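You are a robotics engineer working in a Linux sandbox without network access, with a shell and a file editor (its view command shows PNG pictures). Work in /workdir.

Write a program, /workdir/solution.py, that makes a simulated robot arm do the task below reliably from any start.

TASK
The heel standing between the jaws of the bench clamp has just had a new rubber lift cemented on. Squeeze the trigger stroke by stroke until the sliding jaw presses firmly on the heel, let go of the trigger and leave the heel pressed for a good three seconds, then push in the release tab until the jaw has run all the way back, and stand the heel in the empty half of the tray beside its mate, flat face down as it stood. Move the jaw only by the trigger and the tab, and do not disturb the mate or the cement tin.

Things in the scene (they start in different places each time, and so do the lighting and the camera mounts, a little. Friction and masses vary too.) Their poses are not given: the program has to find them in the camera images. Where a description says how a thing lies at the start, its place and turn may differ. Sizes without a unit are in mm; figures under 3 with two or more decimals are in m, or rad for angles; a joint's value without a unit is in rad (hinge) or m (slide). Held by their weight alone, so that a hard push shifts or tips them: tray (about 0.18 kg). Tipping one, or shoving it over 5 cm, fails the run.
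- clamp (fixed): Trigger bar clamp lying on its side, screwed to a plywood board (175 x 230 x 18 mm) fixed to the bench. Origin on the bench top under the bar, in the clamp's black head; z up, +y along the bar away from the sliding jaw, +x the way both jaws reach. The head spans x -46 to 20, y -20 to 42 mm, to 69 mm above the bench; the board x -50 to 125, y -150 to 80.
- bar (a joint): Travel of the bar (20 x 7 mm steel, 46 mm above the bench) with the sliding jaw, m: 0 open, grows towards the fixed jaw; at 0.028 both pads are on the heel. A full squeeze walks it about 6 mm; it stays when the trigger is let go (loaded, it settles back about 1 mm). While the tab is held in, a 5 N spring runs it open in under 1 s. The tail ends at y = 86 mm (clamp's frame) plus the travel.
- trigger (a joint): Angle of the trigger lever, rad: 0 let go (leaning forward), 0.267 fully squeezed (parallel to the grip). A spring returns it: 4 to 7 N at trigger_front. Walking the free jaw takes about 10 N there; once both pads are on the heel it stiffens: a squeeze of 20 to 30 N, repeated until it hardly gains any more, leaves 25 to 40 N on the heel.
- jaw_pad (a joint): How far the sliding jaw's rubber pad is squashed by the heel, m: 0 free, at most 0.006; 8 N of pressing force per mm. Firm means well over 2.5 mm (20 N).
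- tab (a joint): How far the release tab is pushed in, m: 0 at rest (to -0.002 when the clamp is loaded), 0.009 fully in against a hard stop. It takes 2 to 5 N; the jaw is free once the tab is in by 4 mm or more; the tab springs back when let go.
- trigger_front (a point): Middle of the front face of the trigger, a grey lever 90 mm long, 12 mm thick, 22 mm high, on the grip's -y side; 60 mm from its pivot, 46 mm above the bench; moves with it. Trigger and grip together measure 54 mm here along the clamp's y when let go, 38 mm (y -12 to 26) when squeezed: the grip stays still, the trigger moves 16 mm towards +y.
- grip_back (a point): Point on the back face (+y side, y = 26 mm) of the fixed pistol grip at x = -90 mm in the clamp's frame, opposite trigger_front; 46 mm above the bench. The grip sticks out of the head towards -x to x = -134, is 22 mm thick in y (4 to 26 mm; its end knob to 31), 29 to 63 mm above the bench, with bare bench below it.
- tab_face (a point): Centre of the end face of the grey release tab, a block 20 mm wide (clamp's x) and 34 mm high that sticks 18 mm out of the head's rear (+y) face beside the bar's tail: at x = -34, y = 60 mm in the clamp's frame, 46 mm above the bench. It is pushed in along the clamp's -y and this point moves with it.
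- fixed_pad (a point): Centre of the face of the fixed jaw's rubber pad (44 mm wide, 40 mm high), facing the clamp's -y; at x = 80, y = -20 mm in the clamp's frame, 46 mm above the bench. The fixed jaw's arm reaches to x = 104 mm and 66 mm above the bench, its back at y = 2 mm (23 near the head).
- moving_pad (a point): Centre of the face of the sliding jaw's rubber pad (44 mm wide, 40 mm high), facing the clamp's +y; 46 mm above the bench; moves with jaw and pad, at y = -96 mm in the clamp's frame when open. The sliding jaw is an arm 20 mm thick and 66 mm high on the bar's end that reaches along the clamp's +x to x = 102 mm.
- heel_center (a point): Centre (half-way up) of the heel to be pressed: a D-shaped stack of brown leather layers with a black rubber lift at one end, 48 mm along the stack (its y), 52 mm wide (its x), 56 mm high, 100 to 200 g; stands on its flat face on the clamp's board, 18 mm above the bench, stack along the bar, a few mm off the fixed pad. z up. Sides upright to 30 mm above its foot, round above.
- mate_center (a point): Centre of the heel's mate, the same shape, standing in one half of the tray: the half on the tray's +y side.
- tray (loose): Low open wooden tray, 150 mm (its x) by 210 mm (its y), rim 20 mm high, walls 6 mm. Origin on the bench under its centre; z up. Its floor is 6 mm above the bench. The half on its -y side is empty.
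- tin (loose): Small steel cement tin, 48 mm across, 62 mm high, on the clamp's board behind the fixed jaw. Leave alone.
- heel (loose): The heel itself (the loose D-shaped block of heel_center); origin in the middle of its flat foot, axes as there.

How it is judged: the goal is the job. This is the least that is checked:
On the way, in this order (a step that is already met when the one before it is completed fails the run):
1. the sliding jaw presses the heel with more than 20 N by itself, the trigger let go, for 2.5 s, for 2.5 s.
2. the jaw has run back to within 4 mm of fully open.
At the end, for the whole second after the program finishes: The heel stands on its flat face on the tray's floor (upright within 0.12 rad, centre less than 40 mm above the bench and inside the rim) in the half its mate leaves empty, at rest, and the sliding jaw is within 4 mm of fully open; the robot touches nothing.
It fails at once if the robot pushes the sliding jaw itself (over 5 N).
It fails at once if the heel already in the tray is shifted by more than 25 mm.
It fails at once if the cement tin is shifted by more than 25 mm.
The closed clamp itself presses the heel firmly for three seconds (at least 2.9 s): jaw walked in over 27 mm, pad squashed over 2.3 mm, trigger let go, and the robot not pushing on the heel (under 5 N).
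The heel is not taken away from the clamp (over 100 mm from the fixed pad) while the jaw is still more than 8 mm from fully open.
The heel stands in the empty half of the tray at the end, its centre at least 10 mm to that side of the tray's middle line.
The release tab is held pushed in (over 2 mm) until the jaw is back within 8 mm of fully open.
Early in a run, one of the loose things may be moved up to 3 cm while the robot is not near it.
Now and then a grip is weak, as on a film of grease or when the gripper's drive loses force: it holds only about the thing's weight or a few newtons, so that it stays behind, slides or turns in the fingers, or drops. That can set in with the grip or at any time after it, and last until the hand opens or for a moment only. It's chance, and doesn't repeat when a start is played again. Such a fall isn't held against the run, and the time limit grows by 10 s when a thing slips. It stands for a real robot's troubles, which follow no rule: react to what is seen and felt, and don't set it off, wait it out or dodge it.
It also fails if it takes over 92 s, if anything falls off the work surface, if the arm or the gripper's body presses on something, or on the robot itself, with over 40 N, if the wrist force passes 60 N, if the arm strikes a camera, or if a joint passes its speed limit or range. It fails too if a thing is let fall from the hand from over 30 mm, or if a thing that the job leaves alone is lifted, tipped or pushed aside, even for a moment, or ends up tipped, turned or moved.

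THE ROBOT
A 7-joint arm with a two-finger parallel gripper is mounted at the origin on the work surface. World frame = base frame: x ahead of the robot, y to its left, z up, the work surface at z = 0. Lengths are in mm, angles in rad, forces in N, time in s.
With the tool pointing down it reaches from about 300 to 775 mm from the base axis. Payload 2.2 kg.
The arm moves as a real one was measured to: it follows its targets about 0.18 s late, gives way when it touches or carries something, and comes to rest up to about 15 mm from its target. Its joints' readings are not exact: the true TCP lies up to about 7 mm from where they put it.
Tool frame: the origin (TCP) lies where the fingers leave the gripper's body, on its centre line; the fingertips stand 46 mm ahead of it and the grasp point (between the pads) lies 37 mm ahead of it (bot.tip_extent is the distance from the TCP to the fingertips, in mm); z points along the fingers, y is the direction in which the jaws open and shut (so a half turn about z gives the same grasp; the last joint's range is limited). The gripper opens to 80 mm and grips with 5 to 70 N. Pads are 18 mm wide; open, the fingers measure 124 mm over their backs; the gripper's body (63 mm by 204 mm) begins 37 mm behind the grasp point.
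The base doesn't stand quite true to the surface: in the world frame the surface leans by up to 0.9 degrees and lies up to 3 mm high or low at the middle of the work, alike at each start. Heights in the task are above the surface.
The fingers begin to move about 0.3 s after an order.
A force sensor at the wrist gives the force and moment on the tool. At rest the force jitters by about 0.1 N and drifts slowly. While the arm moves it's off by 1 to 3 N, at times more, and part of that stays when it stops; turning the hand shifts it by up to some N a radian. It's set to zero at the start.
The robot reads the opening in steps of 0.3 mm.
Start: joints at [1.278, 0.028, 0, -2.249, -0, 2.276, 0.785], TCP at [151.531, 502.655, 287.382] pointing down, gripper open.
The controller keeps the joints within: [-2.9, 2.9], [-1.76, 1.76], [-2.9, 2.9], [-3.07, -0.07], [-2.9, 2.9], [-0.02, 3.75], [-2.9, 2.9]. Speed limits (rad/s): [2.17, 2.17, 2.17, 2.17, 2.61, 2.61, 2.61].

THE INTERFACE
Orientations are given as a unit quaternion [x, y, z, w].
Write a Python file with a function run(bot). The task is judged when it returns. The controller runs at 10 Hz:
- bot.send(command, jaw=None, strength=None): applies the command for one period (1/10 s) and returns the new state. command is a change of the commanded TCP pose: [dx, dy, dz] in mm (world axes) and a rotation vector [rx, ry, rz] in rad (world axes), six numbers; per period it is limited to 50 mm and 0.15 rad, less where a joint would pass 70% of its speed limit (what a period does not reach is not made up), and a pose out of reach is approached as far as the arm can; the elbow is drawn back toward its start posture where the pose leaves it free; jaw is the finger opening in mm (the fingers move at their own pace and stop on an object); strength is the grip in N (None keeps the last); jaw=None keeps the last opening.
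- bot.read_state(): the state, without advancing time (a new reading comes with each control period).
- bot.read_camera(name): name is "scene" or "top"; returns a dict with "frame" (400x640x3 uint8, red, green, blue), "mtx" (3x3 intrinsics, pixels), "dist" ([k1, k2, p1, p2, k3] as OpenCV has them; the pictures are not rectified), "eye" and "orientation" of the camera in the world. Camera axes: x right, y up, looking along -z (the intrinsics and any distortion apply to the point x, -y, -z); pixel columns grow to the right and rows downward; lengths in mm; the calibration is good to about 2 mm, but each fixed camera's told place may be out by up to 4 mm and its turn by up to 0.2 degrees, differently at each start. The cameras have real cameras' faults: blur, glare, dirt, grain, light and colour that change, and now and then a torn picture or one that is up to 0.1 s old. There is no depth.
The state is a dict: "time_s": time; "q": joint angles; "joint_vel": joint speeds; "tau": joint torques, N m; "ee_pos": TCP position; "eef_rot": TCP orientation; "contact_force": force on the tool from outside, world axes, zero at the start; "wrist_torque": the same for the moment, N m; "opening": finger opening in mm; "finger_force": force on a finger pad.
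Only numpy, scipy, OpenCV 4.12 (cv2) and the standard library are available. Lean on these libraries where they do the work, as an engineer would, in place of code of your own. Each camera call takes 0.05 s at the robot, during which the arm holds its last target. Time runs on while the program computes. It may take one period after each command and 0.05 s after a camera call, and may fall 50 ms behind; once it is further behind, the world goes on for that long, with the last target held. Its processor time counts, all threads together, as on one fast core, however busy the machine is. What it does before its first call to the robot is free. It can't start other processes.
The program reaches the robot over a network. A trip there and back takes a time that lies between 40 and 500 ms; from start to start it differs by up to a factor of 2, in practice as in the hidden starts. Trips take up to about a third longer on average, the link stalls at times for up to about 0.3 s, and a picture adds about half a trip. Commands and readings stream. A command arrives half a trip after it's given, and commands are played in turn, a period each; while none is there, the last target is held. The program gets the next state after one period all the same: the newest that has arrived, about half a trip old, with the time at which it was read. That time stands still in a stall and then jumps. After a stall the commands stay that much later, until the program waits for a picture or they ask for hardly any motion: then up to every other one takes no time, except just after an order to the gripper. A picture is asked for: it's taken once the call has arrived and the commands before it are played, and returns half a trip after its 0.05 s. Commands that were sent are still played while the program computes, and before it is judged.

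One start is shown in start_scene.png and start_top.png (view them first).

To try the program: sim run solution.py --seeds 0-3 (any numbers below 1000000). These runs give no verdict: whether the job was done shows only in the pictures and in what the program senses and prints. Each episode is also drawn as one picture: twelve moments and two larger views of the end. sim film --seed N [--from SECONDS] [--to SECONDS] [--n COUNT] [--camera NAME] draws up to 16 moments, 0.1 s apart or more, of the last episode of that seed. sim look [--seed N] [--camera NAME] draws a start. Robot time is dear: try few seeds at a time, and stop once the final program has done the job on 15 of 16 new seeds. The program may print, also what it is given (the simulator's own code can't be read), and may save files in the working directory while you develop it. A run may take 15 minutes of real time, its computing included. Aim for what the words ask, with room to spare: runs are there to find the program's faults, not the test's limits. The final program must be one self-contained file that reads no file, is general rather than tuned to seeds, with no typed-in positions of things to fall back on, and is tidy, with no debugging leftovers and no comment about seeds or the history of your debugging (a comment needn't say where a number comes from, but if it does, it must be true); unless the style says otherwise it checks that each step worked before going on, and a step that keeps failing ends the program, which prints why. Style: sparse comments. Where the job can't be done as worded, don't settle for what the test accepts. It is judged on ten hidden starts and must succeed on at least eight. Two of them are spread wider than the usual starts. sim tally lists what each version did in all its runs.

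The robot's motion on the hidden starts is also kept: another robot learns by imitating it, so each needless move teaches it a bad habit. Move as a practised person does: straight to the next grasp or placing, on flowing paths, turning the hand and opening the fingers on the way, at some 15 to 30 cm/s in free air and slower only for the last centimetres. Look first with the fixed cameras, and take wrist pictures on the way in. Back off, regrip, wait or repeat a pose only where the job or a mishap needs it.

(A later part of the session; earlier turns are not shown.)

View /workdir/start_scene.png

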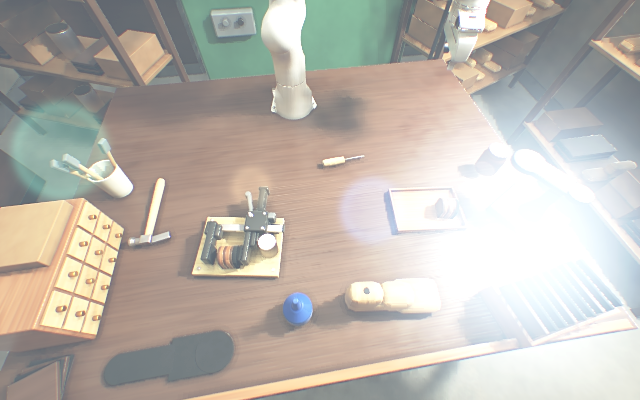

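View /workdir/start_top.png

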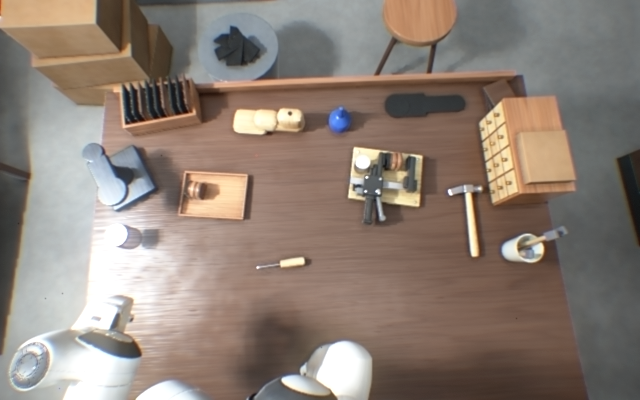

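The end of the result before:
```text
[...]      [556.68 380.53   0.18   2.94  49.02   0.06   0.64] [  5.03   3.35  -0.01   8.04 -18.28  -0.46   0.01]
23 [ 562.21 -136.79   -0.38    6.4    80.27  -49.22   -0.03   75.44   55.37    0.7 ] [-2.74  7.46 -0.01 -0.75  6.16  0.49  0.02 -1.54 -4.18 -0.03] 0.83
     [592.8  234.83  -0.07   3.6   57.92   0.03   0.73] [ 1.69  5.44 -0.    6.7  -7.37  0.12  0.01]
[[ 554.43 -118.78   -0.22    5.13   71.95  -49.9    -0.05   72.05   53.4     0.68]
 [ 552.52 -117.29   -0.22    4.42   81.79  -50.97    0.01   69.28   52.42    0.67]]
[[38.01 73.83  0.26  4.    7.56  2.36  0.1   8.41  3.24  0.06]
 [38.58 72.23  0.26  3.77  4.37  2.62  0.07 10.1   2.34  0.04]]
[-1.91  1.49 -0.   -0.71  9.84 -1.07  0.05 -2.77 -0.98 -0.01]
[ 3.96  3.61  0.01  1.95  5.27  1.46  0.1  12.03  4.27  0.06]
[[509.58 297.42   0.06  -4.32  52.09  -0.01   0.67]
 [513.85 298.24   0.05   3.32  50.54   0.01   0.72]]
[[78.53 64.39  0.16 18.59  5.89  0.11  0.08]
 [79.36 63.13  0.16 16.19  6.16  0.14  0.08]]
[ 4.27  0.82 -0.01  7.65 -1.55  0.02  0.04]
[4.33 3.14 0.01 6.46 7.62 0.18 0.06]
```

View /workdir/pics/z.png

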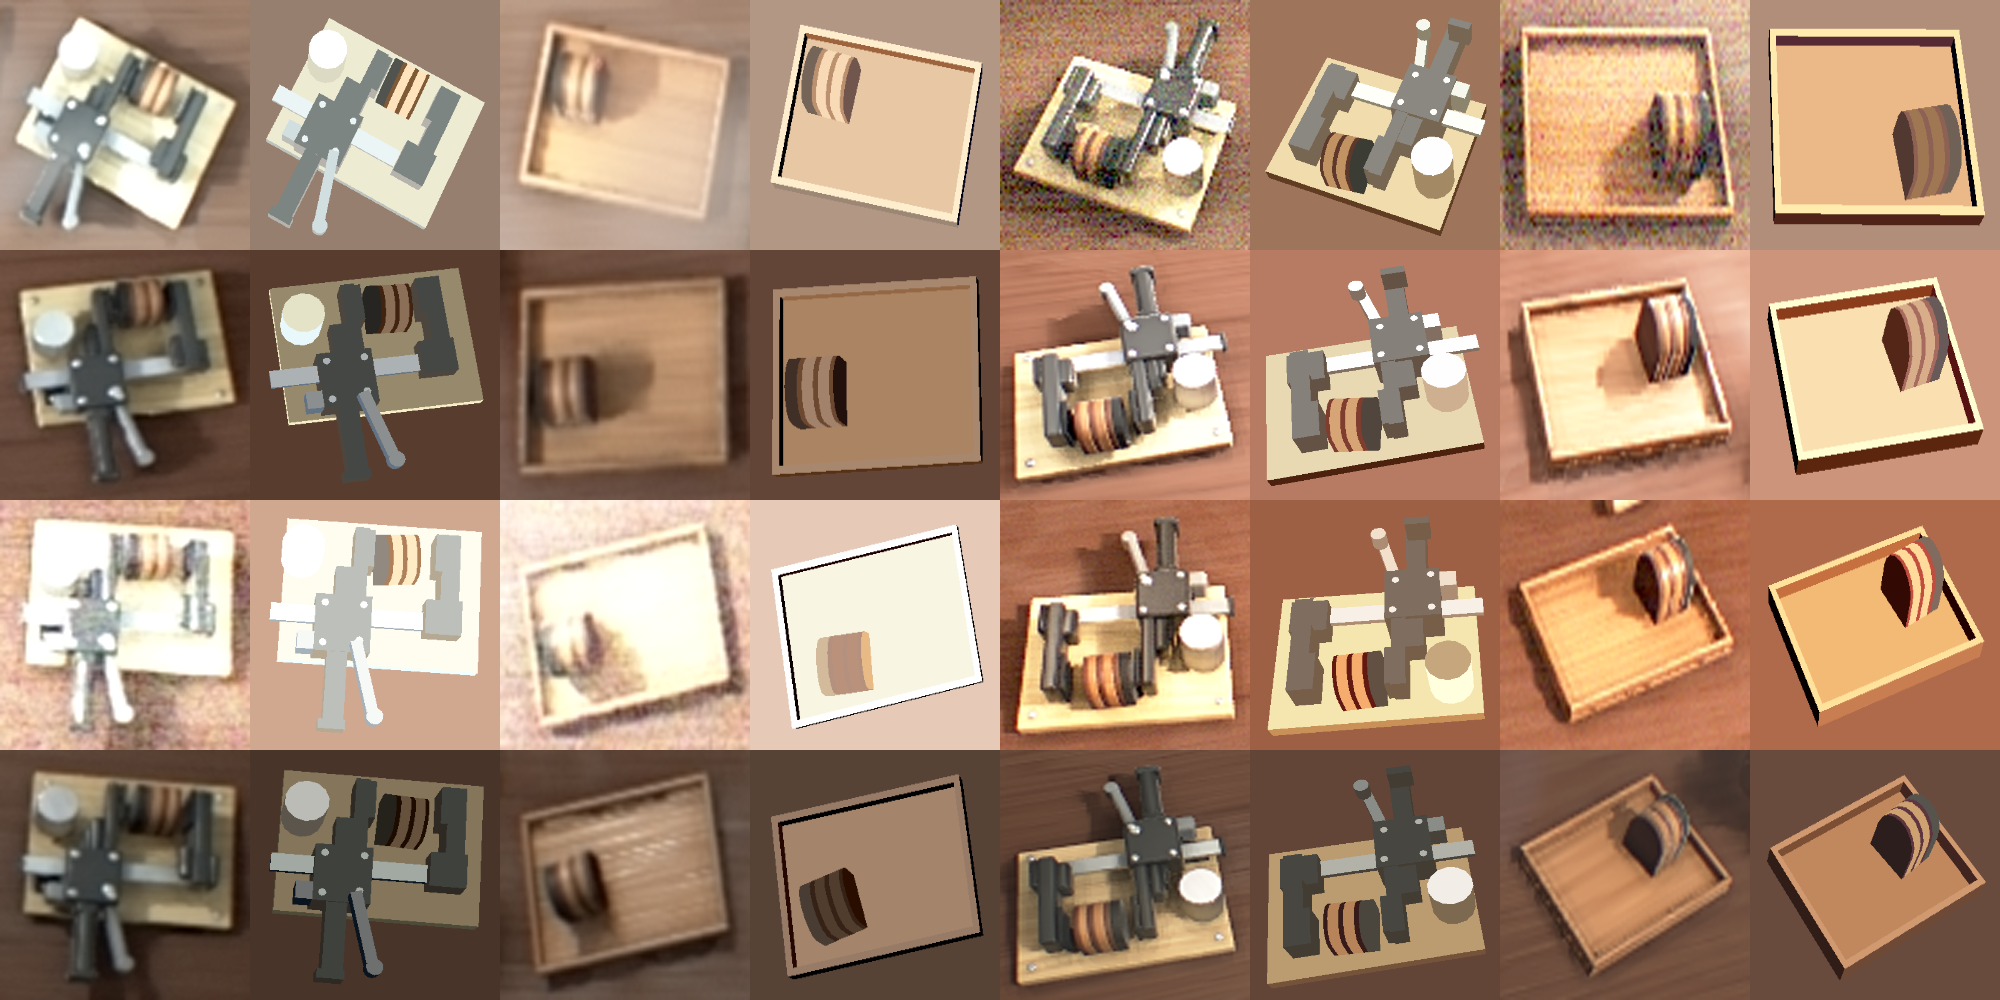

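```bash
cd /workdir; cat > e1_tail.py <<'E'

import pickle
def down(yaw): return Rot.from_euler('z',yaw)*Rot.from_euler('x',np.pi)
def run(bot):
    np.set_printoptions(precision=1,suppress=True,linewidth=200)
    V=[View(bot.read_camera(n)) for n in CAMERAS]
    b=find_rectangles(V,175,230,1)[0];o=to_world(b,[-37.5,35,0])
    C=np.mean([v.fit(clamp_shapes,[o[0],o[1],b[2],0,80,-48,0,72,50],[1.5,1.5,.015,2,2,2,.06,3,3],8)[0] for v in V],0)
    s=bot.read_state();print(C,s['time_s'])
    st={'p':s['ee_pos'].copy(),'r':Rot.from_quat(s['eef_rot'])}
    def step(p,r,**k):
        s=bot.send(np.r_[p-st['p'],(r*st['r'].inv()).as_rotvec()],**k);st['p']=p;st['r']=r
        print('%.2f'%s['time_s'],to_local(C,p),to_local(C,s['ee_pos']),1000*(Rot.from_quat(s['eef_rot'])*r.inv()).as_rotvec(),s['contact_force']@turn(C[2]),'%.1f %.1f'%(s['opening'],s['finger_force']),k or '')
        return s
    def go(l,n,hold=0,yaw=0):
        p0,r0=st['p'],st['r'];p=to_world(C,l);d=(down(C[2]+yaw)*r0.inv()).as_rotvec()
        for i in range(1,n+hold+1):
            u=min(1,i/n);u=u*u*(3-2*u);s=step(p0+(p-p0)*u,Rot.from_rotvec(d*u)*r0)
        return s
    def wait(n,**k):
        for i in range(n): s=step(st['p'],st['r'],**k);k={}
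    s=go([-90,-1,135],30,12)
    e=np.array([-90,-1,135])-to_local(C,s['ee_pos'])
    go(e+[-90,-1,135],2,8)
    go(e+[-90,-1,83],8,8)
    go(e+[-90,4,83],3,4)
    for i in range(8):
        wait(12,jaw=30,strength=28);wait(8,jaw=62)
    pickle.dump({n:[bot.read_camera(n)] for n in CAMERAS},open('data/se1.pkl','wb'))
E
cat vis.py e1_tail.py > e1.py; sim run e1.py --seeds 15
```

```text
seed 15: ran (25.52 s, 0.23 s of it while the program computed)
  peaks (forces smoothed over 0.04 s; joint_speed as a share of its limit): {'wrist_N': 13.14, 'joint_speed': 0.27}
  printed:
    [ 572.8 -111.    -0.1    2.5   72.6  -53.8   -0.1   65.    55.4] 0.45
    0.55 [-451.8  588.9  287.7] [-452.9  590.9  288.2] [ 0.  -0.   4.3] [-0.1  0.2 -0.1] 80.4 0.0 
    0.65 [-448.3  583.3  286.2] [-452.9  590.8  288.2] [ 0.  -0.  16.8] [0.2 0.2 0.1] 80.4 0.0 
    0.75 [-442.8  574.3  283.9] [-451.9  590.5  288.1] [-0.1 -0.  35.1] [-0.4  0.3  0.5] 80.4 0.0 
    0.85 [-435.3  562.1  280.7] [-448.4  588.5  286.7] [-3.2  0.9 55.2] [-0.4  0.7  0.1] 80.4 0.0 
    0.95 [-426.1  547.   276.8] [-442.2  582.9  283. ] [-10.8   3.6  74.9] [-0.2  0.7  0.5] 80.4 0.0 
    1.05 [-415.2  529.3  272.3] [-433.5  573.7  278.4] [-16.3   6.1  91.8] [-0.1  1.1 -0.8] 80.4 0.0 
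    1.15 [-402.9  509.2  267.1] [-423.   560.8  273.8] [-19.1   8.4 105.5] [-0.4  2.1  0.1] 80.4 0.0 
    1.25 [-389.3  487.   261.3] [-411.1  544.6  269.2] [-20.1  11.  116.8] [-0.7  1.7 -0.1] 80.4 0.0 
    1.35 [-374.5  463.   255.1] [-398.   525.4  264.3] [-19.7  14.5 125.9] [ 1.   0.2 -0.6] 80.4 0.0 
    1.45 [-358.8  437.4  248.5] [-383.8  503.7  258.9] [-18.1  18.9 133. ] [-0.6  0.3 -0.7] 80.4 0.0 
    1.55 [-342.3  410.5  241.5] [-368.3  479.6  252.9] [-17.   21.4 139.3] [ 1.9 -0.3 -0. ] 80.4 0.0 
    1.65 [-325.2  382.5  234.3] [-351.8  453.4  246.4] [-16.6  22.2 144.9] [ 1.  -0.9 -0.4] 80.4 0.0 
    1.75 [-307.6  353.8  226.8] [-334.6  425.5  239.5] [-16.3  22.5 149.5] [0.8 1.2 0.1] 80.4 0.0 
    1.85 [-289.6  324.5  219.2] [-317.1  396.3  232.3] [-15.5  22.5 151.8] [ 0.3 -0.1 -0.6] 80.4 0.0 
    1.95 [-271.5  294.9  211.6] [-299.7  366.3  225. ] [-14.7  21.9 150.5] [-0.5  0.3  0.5] 80.4 0.0 
    2.05 [-253.4  265.4  203.9] [-282.4  336.   217.7] [-13.7  20.6 145. ] [0.5 0.2 1.2] 80.4 0.0 
    2.15 [-235.4  236.1  196.4] [-265.7  305.5  210.8] [-11.7  18.6 135.2] [-1.   0.7 -1.7] 80.4 0.0 
    2.25 [-217.8  207.3  188.9] [-250.1  275.3  205.8] [ -6.3  15.1 125.2] [ 0.4 -0.9  0.3] 80.4 0.0 
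    2.35 [-200.6  179.4  181.7] [-234.8  245.6  201.3] [  1.4  11.2 118.2] [ 0.1 -0.7 -0. ] 80.4 0.0 
    2.45 [-184.1  152.4  174.7] [-220.3  216.   195.5] [  5.5   6.2 115. ] [0.6 0.7 0.6] 80.4 0.0 
    2.55 [-168.4  126.8  168.1] [-208.   186.6  188.1] [  4.7   1.7 114.1] [-0.8 -1.2  0.1] 80.4 0.0 
    2.65 [-153.7  102.8  161.9] [-195.4  159.2  181. ] [  6.3  -0.3 108.4] [-0.1 -1.1  0.3] 80.4 0.0 
    2.75 [-140.1   80.6  156.1] [-181.6  134.1  174.9] [ 9.3 -1.6 99.6] [ 0.  -0.1  0. ] 80.4 0.0 
    2.85 [-127.7   60.6  150.9] [-167.4  110.6  169.4] [10.6 -2.6 89.3] [ 0.  -0.9 -0.7] 80.4 0.0 
    2.95 [-116.9   42.8  146.3] [-153.7   88.6  163.9] [ 9.7 -3.  78.5] [ 0.8 -1.2 -0.1] 80.4 0.0 
    3.05 [-107.6   27.8  142.4] [-140.9   67.4  158.6] [ 6.4 -2.8 66.4] [ 1.2 -1.4  0.3] 80.4 0.0 
    3.15 [-100.2   15.6  139.3] [-129.4   48.   153.8] [ 1.5 -3.6 53.4] [ 0.7 -1.6  0.5] 80.4 0.0 
    3.25 [-94.6   6.5 137. ] [-119.3   31.6  149.3] [-3.8 -4.8 39.8] [ 0.7 -1.1 -0.3] 80.4 0.0 
    3.35 [-91.2   0.9 135.5] [-111.    18.5  145.2] [-8.8 -5.7 25.3] [ 0.6 -1.6  0.5] 80.4 0.0 
    3.45 [-90.  -1. 135.] [-104.4    8.8  141.7] [-12.9  -6.    9.2] [ 0.9 -1.1  0.5] 80.4 0.0 
    3.55 [-90.  -1. 135.] [-99.7   2.5 138.9] [-16.   -5.8  -2.8] [ 0.4 -1.2 -0.2] 80.4 0.0 
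    3.65 [-90.  -1. 135.] [-97.   -0.4 137. ] [-16.4  -5.4  -7.6] [ 0.1 -0.9 -0. ] 80.4 0.0 
    3.75 [-90.  -1. 135.] [-95.7  -0.8 136.1] [-14.   -5.6  -8.7] [ 0.3 -1.2  0.1] 80.4 0.0 
    3.85 [-90.  -1. 135.] [-95.1  -0.1 135.8] [-10.6  -6.3  -8.6] [ 0.3 -0.9 -0.2] 80.4 0.0 
    3.95 [-90.  -1. 135.] [-94.8   0.5 135.5] [-7.2 -6.6 -8.7] [ 0.7 -1.3  0.3] 80.4 0.0 
    4.05 [-90.  -1. 135.] [-94.6   0.8 135.1] [-4.  -6.8 -9.2] [ 0.4 -1.3  0.2] 80.4 0.0 
    4.15 [-90.  -1. 135.] [-94.5   0.9 134.7] [ -0.9  -7.  -10.1] [ 0.7 -1.2  0.2] 80.4 0.0 
    4.25 [-90.  -1. 135.] [-94.4   1.  134.4] [  1.7  -7.1 -10.4] [ 0.6 -1.3 -0.2] 80.4 0.0 
    4.35 [-90.  -1. 135.] [-94.2   0.9 134.1] [ 2.9 -6.7 -8.2] [ 0.5 -1.3  0.2] 80.4 0.0 
    4.45 [-90.  -1. 135.] [-94.2   0.7 133.8] [ 3.6 -6.1 -5. ] [ 0.6 -1.3  0.2] 80.4 0.0 
    4.55 [-90.  -1. 135.] [-94.1   0.4 133.6] [ 4.1 -5.5 -1.9] [ 0.7 -1.1  0.2] 80.4 0.0 
    4.65 [-90.  -1. 135.] [-94.1   0.2 133.4] [ 4.6 -5.   1.3] [ 0.5 -1.3  0.1] 80.4 0.0 
    4.75 [-88.   -1.6 135.8] [-94.    0.  133.1] [ 5.  -4.5  4.4] [ 1.  -0.9 -0.1] 80.4 0.0 
    4.85 [-85.9  -2.2 136.6] [-93.7  -0.2 133.1] [ 5.2 -4.6  6.4] [ 1.1 -1.1 -0.3] 80.4 0.0 
    4.95 [-85.9  -2.2 136.6] [-92.4  -0.6 133.7] [ 4.8 -6.5  7.3] [ 0.9 -1.4 -0. ] 80.4 0.0 
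    5.05 [-85.9  -2.2 136.6] [-90.8  -1.  134.6] [ 4.1 -9.2  7.8] [ 0.8 -1.7  0.4] 80.4 0.0 
    5.15 [-85.9  -2.2 136.6] [-89.9  -1.3 135.1] [  3.8 -10.5   7.9] [ 0.4 -1.2  0.4] 80.4 0.0 
    5.25 [-85.9  -2.2 136.6] [-89.7  -1.4 135. ] [  3.9 -10.3   8. ] [ 0.7 -1.3  0.1] 80.4 0.0 
    5.35 [-85.9  -2.2 136.6] [-89.6  -1.4 134.8] [ 4.  -9.9  8.1] [ 1.  -1.2  0.3] 80.4 0.0 
    5.45 [-85.9  -2.2 136.6] [-89.6  -1.3 134.7] [ 4.1 -9.4  8.1] [ 0.6 -1.1  0.2] 80.4 0.0 
    5.55 [-85.9  -2.2 136.6] [-89.6  -1.3 134.5] [ 4.2 -8.9  8.1] [ 0.7 -1.   0.2] 80.4 0.0 
    5.65 [-85.9  -2.2 136.6] [-89.5  -1.3 134.4] [ 4.3 -8.6  8. ] [ 0.5 -1.2  0.2] 80.4 0.0 
    5.75 [-85.9  -2.2 134.4] [-89.5  -1.3 134.3] [ 4.4 -8.3  8. ] [ 0.5 -1.3  0.5] 80.4 0.0 
    5.85 [-85.9  -2.2 128.5] [-89.5  -1.3 134.1] [ 4.7 -7.9  7.9] [ 0.4 -1.4 -0.1] 80.4 0.0 
    5.95 [-85.9  -2.2 120.2] [-89.6  -1.1 133.8] [ 6.1 -7.5  7.7] [ 0.5 -1.3  0. ] 80.4 0.0 
    6.05 [-85.9  -2.2 110.6] [-90.3  -0.9 132. ] [ 8.5 -4.3  7.3] [ 0.5 -0.7  1. ] 80.4 0.0 
    6.15 [-85.9  -2.2 101.1] [-91.3  -0.8 127.1] [ 9.4 -0.4  7.1] [ 1.1 -1.1  1.1] 80.4 0.0 
    6.25 [-85.9  -2.2  92.8] [-92.4  -0.8 119.2] [7.9 1.7 7.1] [ 1.6 -1.2  1.1] 80.4 0.0 
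    6.35 [-85.9  -2.2  86.9] [-93.5  -0.8 109.6] [5.5 3.7 7.7] [ 0.7 -0.7  0.7] 80.4 0.0 
    6.45 [-85.9  -2.2  84.6] [-94.1  -0.8 100. ] [3.5 5.8 8.3] [ 0.7 -1.6  0.5] 80.4 0.0 
    6.55 [-85.9  -2.2  84.6] [-94.3  -0.9  92.4] [2.4 7.5 8.7] [ 0.2 -1.1 -0.4] 80.4 0.0 
    6.65 [-85.9  -2.2  84.6] [-93.9  -1.   87.8] [2.4 8.3 8.7] [ 0.2 -1.3 -0.2] 80.4 0.0 
    6.75 [-85.9  -2.2  84.6] [-93.3  -1.   86.2] [3.3 8.2 8.3] [ 0.6 -1.   0.2] 80.4 0.0 
    6.85 [-85.9  -2.2  84.6] [-92.5  -1.1  86.5] [4.4 6.7 7.7] [ 0.4 -0.8  0.1] 80.4 0.0 
    6.95 [-85.9  -2.2  84.6] [-92.   -1.1  86.7] [5.5 5.5 7.2] [ 0.5 -1.   0.4] 80.4 0.0 
    7.05 [-85.9  -2.2  84.6] [-91.8  -1.1  86.8] [6.2 5.  7.2] [ 0.7 -1.3  0.2] 80.4 0.0 
    7.15 [-85.9  -2.2  84.6] [-91.7  -1.1  86.7] [6.4 5.1 7.2] [ 0.6 -1.1  0.2] 80.4 0.0 
    7.25 [-85.9  -2.2  84.6] [-91.7  -1.1  86.7] [6.4 5.3 7.3] [ 0.8 -1.4  0.4] 80.4 0.0 
    7.35 [-85.9  -0.9  84.6] [-91.8  -1.1  86.6] [6.5 5.6 7.3] [ 0.9 -1.2  0.1] 80.4 0.0 
    7.45 [-85.9   1.5  84.6] [-91.7  -1.   86.6] [6.4 5.8 7.3] [ 0.6 -1.3  0.2] 80.4 0.0 
    7.55 [-85.9   2.8  84.6] [-91.6  -0.2  86.5] [6.5 6.  7.2] [ 0.4 -1.3  0.6] 80.4 0.0 
    7.65 [-85.9   2.8  84.6] [-91.4   1.5  86.5] [6.6 6.2 7.5] [ 0.3 -1.5  0.4] 80.4 0.0 
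    7.75 [-85.9   2.8  84.6] [-91.1   3.2  86.4] [6.7 6.4 7.8] [ 0.7 -0.9  0.2] 80.4 0.0 
    7.85 [-85.9   2.8  84.6] [-91.1   3.8  86.4] [6.4 6.6 7.5] [ 0.8 -2.   0.6] 80.4 0.1 
    7.95 [-85.9   2.8  84.6] [-91.1   3.5  86.3] [6.2 6.7 7.2] [ 0.5 -1.5  0.2] 80.4 0.0 
    8.05 [-85.9   2.8  84.6] [-91.1   3.5  86.3] [6.3 6.7 7.2] [ 0.4 -1.1  0.2] 80.4 0.0 {'jaw': 30, 'strength': 28}
    8.15 [-85.9   2.8  84.6] [-91.1   3.6  86.3] [6.4 6.8 7.2] [ 0.5 -1.2  0.2] 80.4 0.0 
    8.25 [-85.9   2.8  84.6] [-91.1   3.7  86.2] [6.4 6.8 7.2] [ 0.5 -1.5  0.1] 80.4 0.0 
    8.35 [-85.9   2.8  84.6] [-91.1   3.3  86.2] [6.  6.9 6.9] [-1.2 -2.9  0.6] 78.3 1.0 
    8.45 [-85.9   2.8  84.6] [-91.5   0.8  86.2] [4.8 7.3 4.4] [-0.4 -4.3 -0.3] 69.6 1.2 
    8.55 [-85.9   2.8  84.6] [-92.   -2.1  86.1] [3.4 7.6 2.2] [ 0.7 -7.4 -1.7] 60.0 3.0 
    8.65 [-85.9   2.8  84.6] [-92.   -4.4  86. ] [ 2.5  5.7 -0.1] [-7.1 -2.4  5. ] 50.4 11.0 
    8.75 [-85.9   2.8  84.6] [-92.    0.4  85.9] [ 6.9  9.2 -0.2] [-8.1  2.3 11. ] 40.2 14.1 
    8.85 [-85.9   2.8  84.6] [-92.1   1.5  85.9] [ 8.  10.7 -6.4] [-5.7 -1.3  6.9] 37.8 27.9 
    8.95 [-85.9   2.8  84.6] [-92.1   1.5  85.9] [ 8.  10.6 -6.3] [-5.8 -1.1  6.1] 37.8 27.9 
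    9.05 [-85.9   2.8  84.6] [-92.1   1.5  85.9] [ 7.8 10.7 -6.3] [-5.8 -1.2  6.6] 37.8 27.9 
    9.15 [-85.9   2.8  84.6] [-92.1   1.5  85.9] [ 7.4 10.8 -6.3] [-5.9 -0.9  6.6] 37.8 27.9 
    9.25 [-85.9   2.8  84.6] [-92.1   1.5  85.9] [ 7.  11.  -6.3] [-6.5 -1.   7.7] 37.8 27.9 {'jaw': 62}
    9.35 [-85.9   2.8  84.6] [-92.1   1.6  85.9] [ 6.8 11.  -6.3] [-6.3 -1.2  7.5] 37.8 27.9 
    9.45 [-85.9   2.8  84.6] [-92.1   1.6  85.9] [ 6.8 11.1 -6.2] [-6.5 -1.   7.8] 37.8 27.9 
    9.55 [-85.9   2.8  84.6] [-92.2   1.   85.8] [ 6.  10.9 -5.8] [ 0.9 -5.4 -1.4] 40.2 2.3 
    9.65 [-85.9   2.8  84.6] [-91.4  -1.5  86. ] [ 2.4  6.  -4.8] [ 2.6 -4.3 -2.6] 48.9 1.7 
    9.75 [-85.9   2.8  84.6] [-90.2  -2.4  86.1] [ 0.5  2.2 -3.4] [ 2.8 -4.6 -2.4] 58.5 1.6 
    9.85 [-85.9   2.8  84.6] [-89.9  -1.7  86.1] [ 0.7  1.9 -1.6] [ 1.4 -3.8 -1.1] 61.5 1.5 
    9.95 [-85.9   2.8  84.6] [-89.9  -1.7  86.1] [ 0.7  1.9 -0.9] [ 0.9 -3.9 -1.2] 62.1 1.4 
    10.05 [-85.9   2.8  84.6] [-89.9  -1.7  86.1] [ 0.7  1.9 -0.2] [ 1.2 -3.7 -0.7] 62.1 1.4 {'jaw': 30, 'strength': 28}
    10.15 [-85.9   2.8  84.6] [-89.9  -1.7  86.1] [0.8 1.9 0.4] [ 0.7 -3.8 -0.5] 62.1 1.3 
    10.25 [-85.9   2.8  84.6] [-89.9  -1.7  86.1] [0.9 2.  1. ] [ 0.6 -3.9 -0.2] 62.1 1.3 
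    10.35 [-85.9   2.8  84.6] [-90.   -2.   86.1] [0.8 2.  1.3] [-1.4 -6.1 -0.3] 60.0 2.6 
    10.45 [-85.9   2.8  84.6] [-90.4  -5.1  86.1] [-0.5  1.8 -1.9] [ 5.5 20.1 -0.6] 51.6 28.1 
    10.55 [-85.9   2.8  84.6] [-90.2  -0.3  85.9] [ 4.3  4.7 -1.1] [-6.6  0.5  6.6] 41.7 11.9 
    10.65 [-85.9   2.8  84.6] [-90.4   1.6  85.9] [ 6.1  6.8 -7.2] [-4.7 -0.8  5.1] 37.8 27.9 
    10.75 [-85.9   2.8  84.6] [-90.4   1.5  85.9] [ 6.1  6.8 -7.2] [-4.7 -1.1  5.6] 37.8 27.9 
    10.85 [-85.9   2.8  84.6] [-90.4   1.6  85.9] [ 6.1  6.7 -7.1] [-4.6 -1.2  6.1] 37.8 27.9 
    10.95 [-85.9   2.8  84.6] [-90.4   1.6  85.9] [ 6.1  6.8 -7.1] [-4.7 -1.2  6. ] 37.8 27.9 
    11.05 [-85.9   2.8  84.6] [-90.4   1.6  85.9] [ 6.1  6.8 -7.2] [-4.6 -1.2  5.9] 37.8 27.9 
    11.15 [-85.9   2.8  84.6] [-90.4   1.6  85.9] [ 6.1  6.8 -7.3] [-4.5 -1.   5.8] 37.8 27.9 
    11.25 [-85.9   2.8  84.6] [-90.4   1.6  85.9] [ 6.1  6.8 -7.3] [-4.8 -1.1  5.8] 37.8 27.9 {'jaw': 62}
    11.35 [-85.9   2.8  84.6] [-90.3   1.6  85.9] [ 5.9  6.8 -7.3] [-4.5 -1.5  5.8] 37.8 27.9 
    11.45 [-85.9   2.8  84.6] [-90.4   1.6  85.9] [ 5.8  6.8 -7.3] [-5.  -1.3  6.2] 37.8 27.9 
    11.55 [-85.9   2.8  84.6] [-90.4   1.   85.9] [ 5.1  6.8 -7. ] [ 2.  -4.6 -0.7] 40.2 2.3 
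    11.65 [-85.9   2.8  84.6] [-89.8  -1.3  86.1] [ 1.9  2.6 -6.1] [ 3.2 -4.4 -2.5] 48.6 1.8 
    11.75 [-85.9   2.8  84.6] [-88.9  -2.   86.5] [ 0.4 -0.3 -5. ] [ 3.6 -3.9 -2. ] 58.5 1.7 
    11.85 [-85.9   2.8  84.6] [-88.6  -1.4  86.6] [ 0.6 -0.8 -3.6] [ 2.2 -3.8 -1.8] 61.5 1.5 
    11.95 [-85.9   2.8  84.6] [-88.6  -1.3  86.6] [ 0.6 -0.8 -3. ] [ 2.1 -3.9 -1.3] 62.1 1.5 
    12.05 [-85.9   2.8  84.6] [-88.6  -1.2  86.6] [ 0.5 -0.7 -2.7] [ 2.  -4.2 -1.4] 62.1 1.5 {'jaw': 30, 'strength': 28}
    12.15 [-85.9   2.8  84.6] [-88.6  -1.2  86.6] [ 0.4 -0.7 -2.4] [ 1.7 -4.1 -1.5] 62.1 1.5 
    12.25 [-85.9   2.8  84.6] [-88.6  -1.3  86.6] [ 0.2 -0.6 -2.1] [ 1.8 -4.  -1.6] 62.1 1.5 
    12.35 [-85.9   2.8  84.6] [-88.6  -1.5  86.5] [ 0.1 -0.5 -2. ] [-0.5 -6.5 -0.8] 60.0 2.8 
    12.45 [-85.9   2.8  84.6] [-89.   -4.7  86.5] [-1.2 -0.8 -5.5] [ 3.4 -3.8 -2.6] 51.3 8.7 
    12.55 [-85.9   2.8  84.6] [-88.8  -0.3  86.4] [ 3.3  1.7 -3.2] [-5.   0.   5.4] 41.7 14.1 
    12.65 [-85.9   2.8  84.6] [-88.9   1.6  86.4] [ 5.   3.7 -7.9] [-3.7 -0.8  5.1] 37.8 28.0 
    12.75 [-85.9   2.8  84.6] [-88.9   1.6  86.4] [ 5.1  3.7 -7.8] [-3.8 -1.2  5.8] 37.8 27.9 
    12.85 [-85.9   2.8  84.6] [-88.9   1.6  86.4] [ 5.   3.7 -7.8] [-3.7 -1.4  6. ] 37.8 27.9 
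    12.95 [-85.9   2.8  84.6] [-88.9   1.6  86.4] [ 5.   3.7 -7.8] [-3.9 -0.9  6. ] 37.8 27.9 
    13.05 [-85.9   2.8  84.6] [-88.9   1.6  86.4] [ 5.1  3.7 -7.9] [-3.9 -1.   5.8] 37.8 27.9 
    13.15 [-85.9   2.8  84.6] [-88.9   1.6  86.4] [ 5.1  3.6 -7.9] [-3.8 -1.   5.9] 37.8 27.9 
    13.25 [-85.9   2.8  84.6] [-88.9   1.6  86.4] [ 5.   3.7 -7.9] [-3.8 -1.2  6. ] 37.8 27.9 {'jaw': 62}
    13.35 [-85.9   2.8  84.6] [-88.9   1.6  86.4] [ 5.   3.6 -7.9] [-3.8 -1.2  5.9] 37.8 27.9 
    13.45 [-85.9   2.8  84.6] [-88.9   1.6  86.4] [ 5.   3.7 -7.9] [-3.8 -1.1  5.8] 37.8 27.9 
    13.55 [-85.9   2.8  84.6] [-89.    1.1  86.4] [ 4.7  3.5 -8.4] [ 2.1 -6.1 -1.7] 40.2 2.4 
    13.65 [-85.9   2.8  84.6] [-88.4  -0.8  86.6] [ 2.6 -0.4 -8.9] [ 3.8 -4.7 -2.2] 48.9 1.8 
    13.75 [-85.9   2.8  84.6] [-87.7  -1.2  87. ] [ 1.6 -2.8 -8.2] [ 3.9 -3.8 -1.4] 58.5 1.7 
    13.85 [-85.9   2.8  84.6] [-87.4  -1.2  87.1] [ 1.2 -3.3 -7.5] [ 3.7 -3.7 -1.7] 61.5 1.4 
    13.95 [-85.9   2.8  84.6] [-87.4  -1.1  87.1] [ 1.2 -3.4 -7.1] [ 3.3 -3.5 -1.7] 62.1 1.4 
    14.05 [-85.9   2.8  84.6] [-87.4  -1.   87.1] [ 1.2 -3.4 -6.9] [ 3.1 -3.4 -1.7] 62.1 1.4 {'jaw': 30, 'strength': 28}
    14.15 [-85.9   2.8  84.6] [-87.3  -1.1  87.2] [ 1.1 -3.4 -6.8] [ 3.1 -3.3 -1.6] 62.1 1.4 
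    14.25 [-85.9   2.8  84.6] [-87.4  -1.   87.1] [ 1.  -3.4 -6.6] [ 3.  -3.8 -1.7] 62.1 1.4 
    14.35 [-85.9   2.8  84.6] [-87.4  -1.1  87.1] [ 1.  -3.3 -6.6] [ 0.9 -6.3 -1.3] 60.0 2.9 
    14.45 [-85.9   2.8  84.6] [-87.7  -4.3  87.1] [ -0.5  -3.6 -10.3] [ 4.1 -8.5 -3.7] 51.3 4.2 
    14.55 [-85.9   2.8  84.6] [-87.5  -0.3  87. ] [ 3.4 -1.6 -5.8] [-5.   1.2  6.4] 41.7 15.7 
    14.65 [-85.9   2.8  84.6] [-87.7   1.6  86.9] [  5.1   0.8 -10.3] [-2.  -0.4  3.6] 37.8 28.0 
    14.75 [-85.9   2.8  84.6] [-87.7   1.6  86.9] [  5.1   0.8 -10.3] [-2.4 -1.3  4.7] 37.8 27.9 
    14.85 [-85.9   2.8  84.6] [-87.7   1.6  87. ] [  5.1   0.8 -10.3] [-2.4 -1.   4.7] 37.8 27.9 
    14.95 [-85.9   2.8  84.6] [-87.6   1.6  87. ] [  5.1   0.7 -10.4] [-2.5 -0.9  4.4] 37.8 27.9 
    15.05 [-85.9   2.8  84.6] [-87.6   1.6  87. ] [  5.1   0.7 -10.3] [-2.4 -1.2  4.5] 37.8 27.9 
    15.15 [-85.9   2.8  84.6] [-87.7   1.6  87. ] [  5.1   0.8 -10.3] [-2.3 -1.   4.6] 37.8 27.9 
    15.25 [-85.9   2.8  84.6] [-87.7   1.6  87. ] [  5.1   0.8 -10.3] [-2.6 -1.2  4.5] 37.8 27.9 {'jaw': 62}
    15.35 [-85.9   2.8  84.6] [-87.7   1.6  87. ] [  5.1   0.8 -10.4] [-2.4 -1.2  4.7] 37.8 27.9 
    15.45 [-85.9   2.8  84.6] [-87.6   1.6  87. ] [  5.1   0.7 -10.3] [-2.3 -1.   4.7] 37.8 27.9 
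    15.55 [-85.9   2.8  84.6] [-87.7   0.8  87. ] [  4.6   0.5 -11.7] [ 3.9 -6.9 -3.5] 40.2 4.3 
    15.65 [-85.9   2.8  84.6] [-87.1  -0.8  87.2] [  2.9  -3.4 -13.1] [ 3.6 -4.7 -2.2] 48.9 1.8 
    15.75 [-85.9   2.8  84.6] [-86.5  -0.9  87.5] [  2.2  -5.3 -12.5] [ 4.4 -4.1 -1.4] 58.5 1.7 
    15.85 [-85.9   2.8  84.6] [-86.3  -0.9  87.7] [  1.9  -5.9 -12.2] [ 3.9 -3.3 -0.6] 61.5 1.4 
    15.95 [-85.9   2.8  84.6] [-86.3  -0.9  87.7] [  1.9  -5.9 -11.9] [ 3.9 -3.4 -0.8] 62.1 1.4 
    16.05 [-85.9   2.8  84.6] [-86.3  -0.9  87.7] [  1.8  -5.8 -11.8] [ 3.7 -3.1 -0.9] 62.1 1.3 {'jaw': 30, 'strength': 28}
    16.15 [-85.9   2.8  84.6] [-86.3  -1.   87.7] [  1.7  -5.8 -11.7] [ 3.7 -3.  -0.8] 62.1 1.3 
    16.25 [-85.9   2.8  84.6] [-86.3  -0.9  87.7] [  1.7  -5.8 -11.5] [ 3.6 -3.1 -0.8] 62.1 1.3 
    16.35 [-85.9   2.8  84.6] [-86.3  -1.   87.6] [  1.7  -5.8 -11.6] [ 1.4 -6.4 -0.9] 60.0 2.9 
    16.45 [-85.9   2.8  84.6] [-86.6  -4.1  87.6] [ -0.6  -6.  -15.3] [ 5.  -9.1 -4.8] 51.3 4.4 
    16.55 [-85.9   2.8  84.6] [-86.6  -0.7  87.5] [  2.6  -3.8 -13.9] [-4.2 -0.7  6.8] 42.6 26.9 
    16.65 [-85.9   2.8  84.6] [-86.6  -0.3  87.5] [  3.1  -3.  -16.5] [-2.5 -2.   6.4] 41.7 27.2 
    16.75 [-85.9   2.8  84.6] [-86.6  -0.2  87.5] [  3.1  -3.1 -16.4] [-2.5 -2.   6. ] 41.7 27.2 
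    16.85 [-85.9   2.8  84.6] [-86.6  -0.2  87.5] [  3.1  -3.1 -16.4] [-2.6 -2.   6.5] 41.7 27.2 
    16.95 [-85.9   2.8  84.6] [-86.6  -0.3  87.5] [  3.1  -3.1 -16.4] [-2.6 -2.1  6.3] 41.7 27.2 
    17.05 [-85.9   2.8  84.6] [-86.6  -0.3  87.5] [  3.1  -3.1 -16.4] [-2.7 -2.   6.3] 41.7 27.2 
    17.15 [-85.9   2.8  84.6] [-86.6  -0.3  87.5] [  3.1  -3.1 -16.4] [-2.5 -2.3  6.4] 41.7 27.2 
    17.25 [-85.9   2.8  84.6] [-86.6  -0.2  87.5] [  3.1  -3.1 -16.3] [-2.4 -1.9  6.2] 41.7 27.2 {'jaw': 62}
    17.35 [-85.9   2.8  84.6] [-86.6  -0.2  87.5] [  3.1  -3.1 -16.4] [-2.5 -2.1  6.3] 41.7 27.2 
    17.45 [-85.9   2.8  84.6] [-86.6  -0.2  87.5] [  3.1  -3.1 -16.4] [-2.7 -2.1  6.3] 41.7 27.2 
    17.55 [-85.9   2.8  84.6] [-86.6  -1.2  87.6] [  2.4  -3.4 -17.8] [ 4.8 -9.1 -4.2] 44.1 11.0 
    17.65 [-85.9   2.8  84.6] [-85.7  -3.   87.7] [  0.1  -7.2 -19. ] [ 4.  -3.6 -0.6] 52.8 1.6 
    17.75 [-85.9   2.8  84.6] [-85.4  -2.3  87.8] [  0.5  -7.7 -17.7] [ 3.4 -2.9  0.5] 60.6 1.0 
    17.85 [-85.9   2.8  84.6] [-85.3  -1.7  87.8] [  1.   -7.8 -16.7] [ 1.6 -3.   1.1] 61.8 1.1 
    17.95 [-85.9   2.8  84.6] [-85.3  -1.6  87.8] [  1.   -7.8 -16.7] [ 2.2 -2.9  0.9] 62.1 1.1 
    18.05 [-85.9   2.8  84.6] [-85.3  -1.6  87.8] [  1.   -7.8 -16.6] [ 2.2 -3.   1.1] 62.1 1.1 {'jaw': 30, 'strength': 28}
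    18.15 [-85.9   2.8  84.6] [-85.3  -1.7  87.8] [  1.   -7.8 -16.7] [ 2.1 -2.9  1. ] 62.1 1.1 
    18.25 [-85.9   2.8  84.6] [-85.3  -1.6  87.8] [  1.   -7.8 -16.6] [ 1.9 -3.   1.1] 62.1 1.1 
    18.35 [-85.9   2.8  84.6] [-85.3  -1.6  87.8] [  1.   -7.8 -16.6] [-1.5 -4.9  2. ] 60.0 1.6 
    18.45 [-85.9   2.8  84.6] [-85.9  -4.4  87.7] [ -0.9  -6.7 -20.6] [ 3.8 -9.4 -0.7] 51.3 3.9 
    18.55 [-85.9   2.8  84.6] [-85.9  -2.2  87.7] [  0.9  -5.4 -19.5] [-1.9 -4.1  5.6] 46.2 26.3 
    18.65 [-85.9   2.8  84.6] [-85.9  -2.3  87.7] [  0.9  -5.4 -19.8] [-1.4 -2.5  5.5] 46.2 26.4 
    18.75 [-85.9   2.8  84.6] [-85.9  -2.3  87.7] [  0.9  -5.4 -19.7] [-1.3 -2.7  5.1] 46.2 26.4 
    18.85 [-85.9   2.8  84.6] [-85.9  -2.3  87.7] [  0.9  -5.4 -19.7] [-1.4 -2.5  5. ] 46.2 26.4 
    18.95 [-85.9   2.8  84.6] [-85.9  -2.3  87.7] [  0.9  -5.4 -19.7] [-1.5 -2.5  5.3] 46.2 26.4 
    19.05 [-85.9   2.8  84.6] [-85.9  -2.3  87.7] [  0.9  -5.4 -19.7] [-1.3 -2.9  5.3] 46.2 26.4 
    19.15 [-85.9   2.8  84.6] [-85.9  -2.4  87.7] [  0.9  -5.4 -19.8] [-1.4 -2.7  5.2] 46.2 26.4 
    19.25 [-85.9   2.8  84.6] [-85.9  -2.3  87.7] [  0.9  -5.4 -19.8] [-1.4 -2.7  5.2] 46.2 26.4 {'jaw': 62}
    19.35 [-85.9   2.8  84.6] [-85.9  -2.3  87.7] [  0.9  -5.4 -19.7] [-1.3 -2.6  5.3] 46.2 26.4 
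    19.45 [-85.9   2.8  84.6] [-85.9  -2.3  87.7] [  0.9  -5.4 -19.7] [-1.2 -2.6  5. ] 46.2 26.4 
    19.55 [-85.9   2.8  84.6] [-85.9  -3.2  87.7] [  0.3  -5.7 -21.1] [ 4.7 -9.5 -4.1] 48.6 9.6 
    19.65 [-85.9   2.8  84.6] [-85.   -4.4  87.8] [ -1.4  -9.  -21.3] [ 2.7 -3.2  0.6] 57.0 0.9 
    19.75 [-85.9   2.8  84.6] [-84.7  -2.7  87.8] [ -0.3  -9.2 -18.5] [-0.4 -3.3  1.6] 61.5 1.2 
    19.85 [-85.9   2.8  84.6] [-84.7  -2.6  87.8] [ -0.2  -9.3 -18.3] [ 0.4 -3.2  1.5] 62.1 1.0 
    19.95 [-85.9   2.8  84.6] [-84.7  -2.6  87.8] [ -0.2  -9.2 -18.3] [ 0.6 -3.4  1.6] 62.1 1.0 
    20.05 [-85.9   2.8  84.6] [-84.7  -2.6  87.8] [ -0.2  -9.2 -18.3] [ 0.5 -3.5  1.5] 62.1 1.0 {'jaw': 30, 'strength': 28}
    20.15 [-85.9   2.8  84.6] [-84.7  -2.6  87.8] [ -0.2  -9.2 -18.3] [ 0.4 -3.4  1.3] 62.1 1.0 
    20.25 [-85.9   2.8  84.6] [-84.7  -2.6  87.8] [ -0.2  -9.2 -18.3] [ 0.7 -3.2  1.4] 62.1 1.0 
    20.35 [-85.9   2.8  84.6] [-84.7  -2.6  87.8] [ -0.2  -9.2 -18.3] [-1.3 -4.8  1.4] 60.0 1.5 
    20.45 [-85.9   2.8  84.6] [-85.4  -4.2  87.6] [ -1.   -7.  -20.8] [ 0.9 -9.2  0.9] 51.3 4.3 
    20.55 [-85.9   2.8  84.6] [-85.4  -2.2  87.5] [  0.6  -5.7 -19.1] [-1.2 -4.4  5.4] 46.2 26.4 
    20.65 [-85.9   2.8  84.6] [-85.4  -2.3  87.5] [  0.5  -5.7 -19.2] [-0.4 -3.4  4.8] 46.2 26.5 
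    20.75 [-85.9   2.8  84.6] [-85.4  -2.3  87.5] [  0.5  -5.7 -19.3] [-0.3 -3.1  4.6] 46.2 26.5 
    20.85 [-85.9   2.8  84.6] [-85.4  -2.3  87.6] [  0.5  -5.7 -19.3] [-0.5 -3.1  4.8] 46.2 26.5 
    20.95 [-85.9   2.8  84.6] [-85.4  -2.3  87.5] [  0.5  -5.7 -19.3] [-0.3 -3.3  4.9] 46.2 26.5 
    21.05 [-85.9   2.8  84.6] [-85.4  -2.3  87.5] [  0.6  -5.7 -19.2] [-0.3 -3.4  5. ] 46.2 26.5 
    21.15 [-85.9   2.8  84.6] [-85.4  -2.3  87.5] [  0.5  -5.7 -19.3] [-0.3 -3.4  4.7] 46.2 26.5 
    21.25 [-85.9   2.8  84.6] [-85.4  -2.3  87.5] [  0.5  -5.7 -19.3] [-0.4 -3.3  4.7] 46.2 26.5 {'jaw': 62}
    21.35 [-85.9   2.8  84.6] [-85.4  -2.3  87.5] [  0.5  -5.7 -19.2] [-0.3 -3.2  4.9] 46.2 26.5 
    21.45 [-85.9   2.8  84.6] [-85.4  -2.3  87.5] [  0.5  -5.7 -19.3] [-0.3 -3.2  4.7] 46.2 26.5 
    21.55 [-85.9   2.8  84.6] [-85.4  -3.2  87.6] [ -0.2  -6.2 -20.6] [  6.1 -10.1  -3.9] 48.6 9.7 
    21.65 [-85.9   2.8  84.6] [-84.5  -4.4  87.7] [ -1.9  -9.6 -21. ] [ 3.  -2.7  0.2] 57.0 0.9 
    21.75 [-85.9   2.8  84.6] [-84.2  -2.8  87.7] [ -0.7  -9.9 -18.2] [-0.3 -3.5  1.5] 61.5 1.1 
    21.85 [-85.9   2.8  84.6] [-84.2  -2.7  87.7] [ -0.7  -9.9 -18.1] [ 0.4 -2.8  1.7] 62.1 1.0 
    21.95 [-85.9   2.8  84.6] [-84.2  -2.6  87.7] [ -0.7  -9.9 -18. ] [ 0.4 -3.2  1.4] 62.1 1.0 
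    22.05 [-85.9   2.8  84.6] [-84.2  -2.7  87.7] [ -0.6  -9.9 -18.1] [ 0.3 -3.4  1.4] 62.1 1.0 {'jaw': 30, 'strength': 28}
    22.15 [-85.9   2.8  84.6] [-84.2  -2.7  87.7] [ -0.6  -9.9 -18. ] [ 0.3 -3.2  1.2] 62.1 1.0 
    22.25 [-85.9   2.8  84.6] [-84.2  -2.7  87.7] [ -0.7  -9.9 -18. ] [ 0.7 -3.2  1.4] 62.1 1.0 
    22.35 [-85.9   2.8  84.6] [-84.2  -2.7  87.7] [ -0.6  -9.7 -18.1] [-1.3 -4.8  1.7] 60.0 1.5 
    22.45 [-85.9   2.8  84.6] [-84.9  -4.   87.5] [ -1.2  -7.3 -20.4] [ 0.9 -9.8  1.6] 51.3 4.3 
    22.55 [-85.9   2.8  84.6] [-84.9  -2.2  87.4] [  0.2  -6.1 -19. ] [-0.1 -4.9  5. ] 46.2 26.4 
    22.65 [-85.9   2.8  84.6] [-84.9  -2.4  87.4] [  0.2  -6.1 -19.2] [ 0.  -3.2  4.1] 46.2 26.5 
    22.75 [-85.9   2.8  84.6] [-84.9  -2.4  87.4] [  0.1  -6.2 -19.2] [ 0.2 -2.8  4.1] 46.2 26.6 
    22.85 [-85.9   2.8  84.6] [-84.9  -2.4  87.4] [  0.1  -6.2 -19.2] [ 0.1 -2.7  4.1] 46.2 26.5 
    22.95 [-85.9   2.8  84.6] [-84.9  -2.3  87.4] [  0.2  -6.1 -19.2] [-0.1 -2.8  4.4] 46.2 26.5 
    23.05 [-85.9   2.8  84.6] [-84.9  -2.4  87.4] [  0.2  -6.1 -19.2] [ 0.  -2.8  3.9] 46.2 26.5 
    23.15 [-85.9   2.8  84.6] [-84.9  -2.4  87.4] [  0.2  -6.1 -19.2] [ 0.  -2.8  4.2] 46.2 26.5 
    23.25 [-85.9   2.8  84.6] [-84.9  -2.4  87.4] [  0.1  -6.1 -19.2] [ 0.1 -2.9  4.2] 46.2 26.5 {'jaw': 62}
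    23.35 [-85.9   2.8  84.6] [-84.9  -2.4  87.4] [  0.2  -6.1 -19.2] [-0.  -2.9  4. ] 46.2 26.5 
    23.45 [-85.9   2.8  84.6] [-84.9  -2.4  87.4] [  0.2  -6.1 -19.2] [ 0.2 -2.8  4.2] 46.2 26.5 
    23.55 [-85.9   2.8  84.6] [-84.9  -3.3  87.5] [ -0.6  -6.6 -20.5] [ 5.5 -9.8 -4.4] 48.6 9.5 
    23.65 [-85.9   2.8  84.6] [-84.1  -4.4  87.6] [ -2.1 -10.1 -21. ] [ 2.7 -2.8  0.6] 57.3 0.9 
    23.75 [-85.9   2.8  84.6] [-83.8  -2.7  87.6] [ -1.  -10.3 -18.3] [-0.1 -3.2  2.2] 61.5 1.1 
    23.85 [-85.9   2.8  84.6] [-83.8  -2.7  87.6] [ -1.  -10.3 -18.2] [ 0.5 -3.2  1.4] 62.1 1.0 
    23.95 [-85.9   2.8  84.6] [-83.8  -2.7  87.6] [ -1.  -10.3 -18.2] [ 0.9 -3.1  1.5] 62.1 1.0 
seed 15 drawn, picture: /workdir/pics/film_27_15.png
1 run
```

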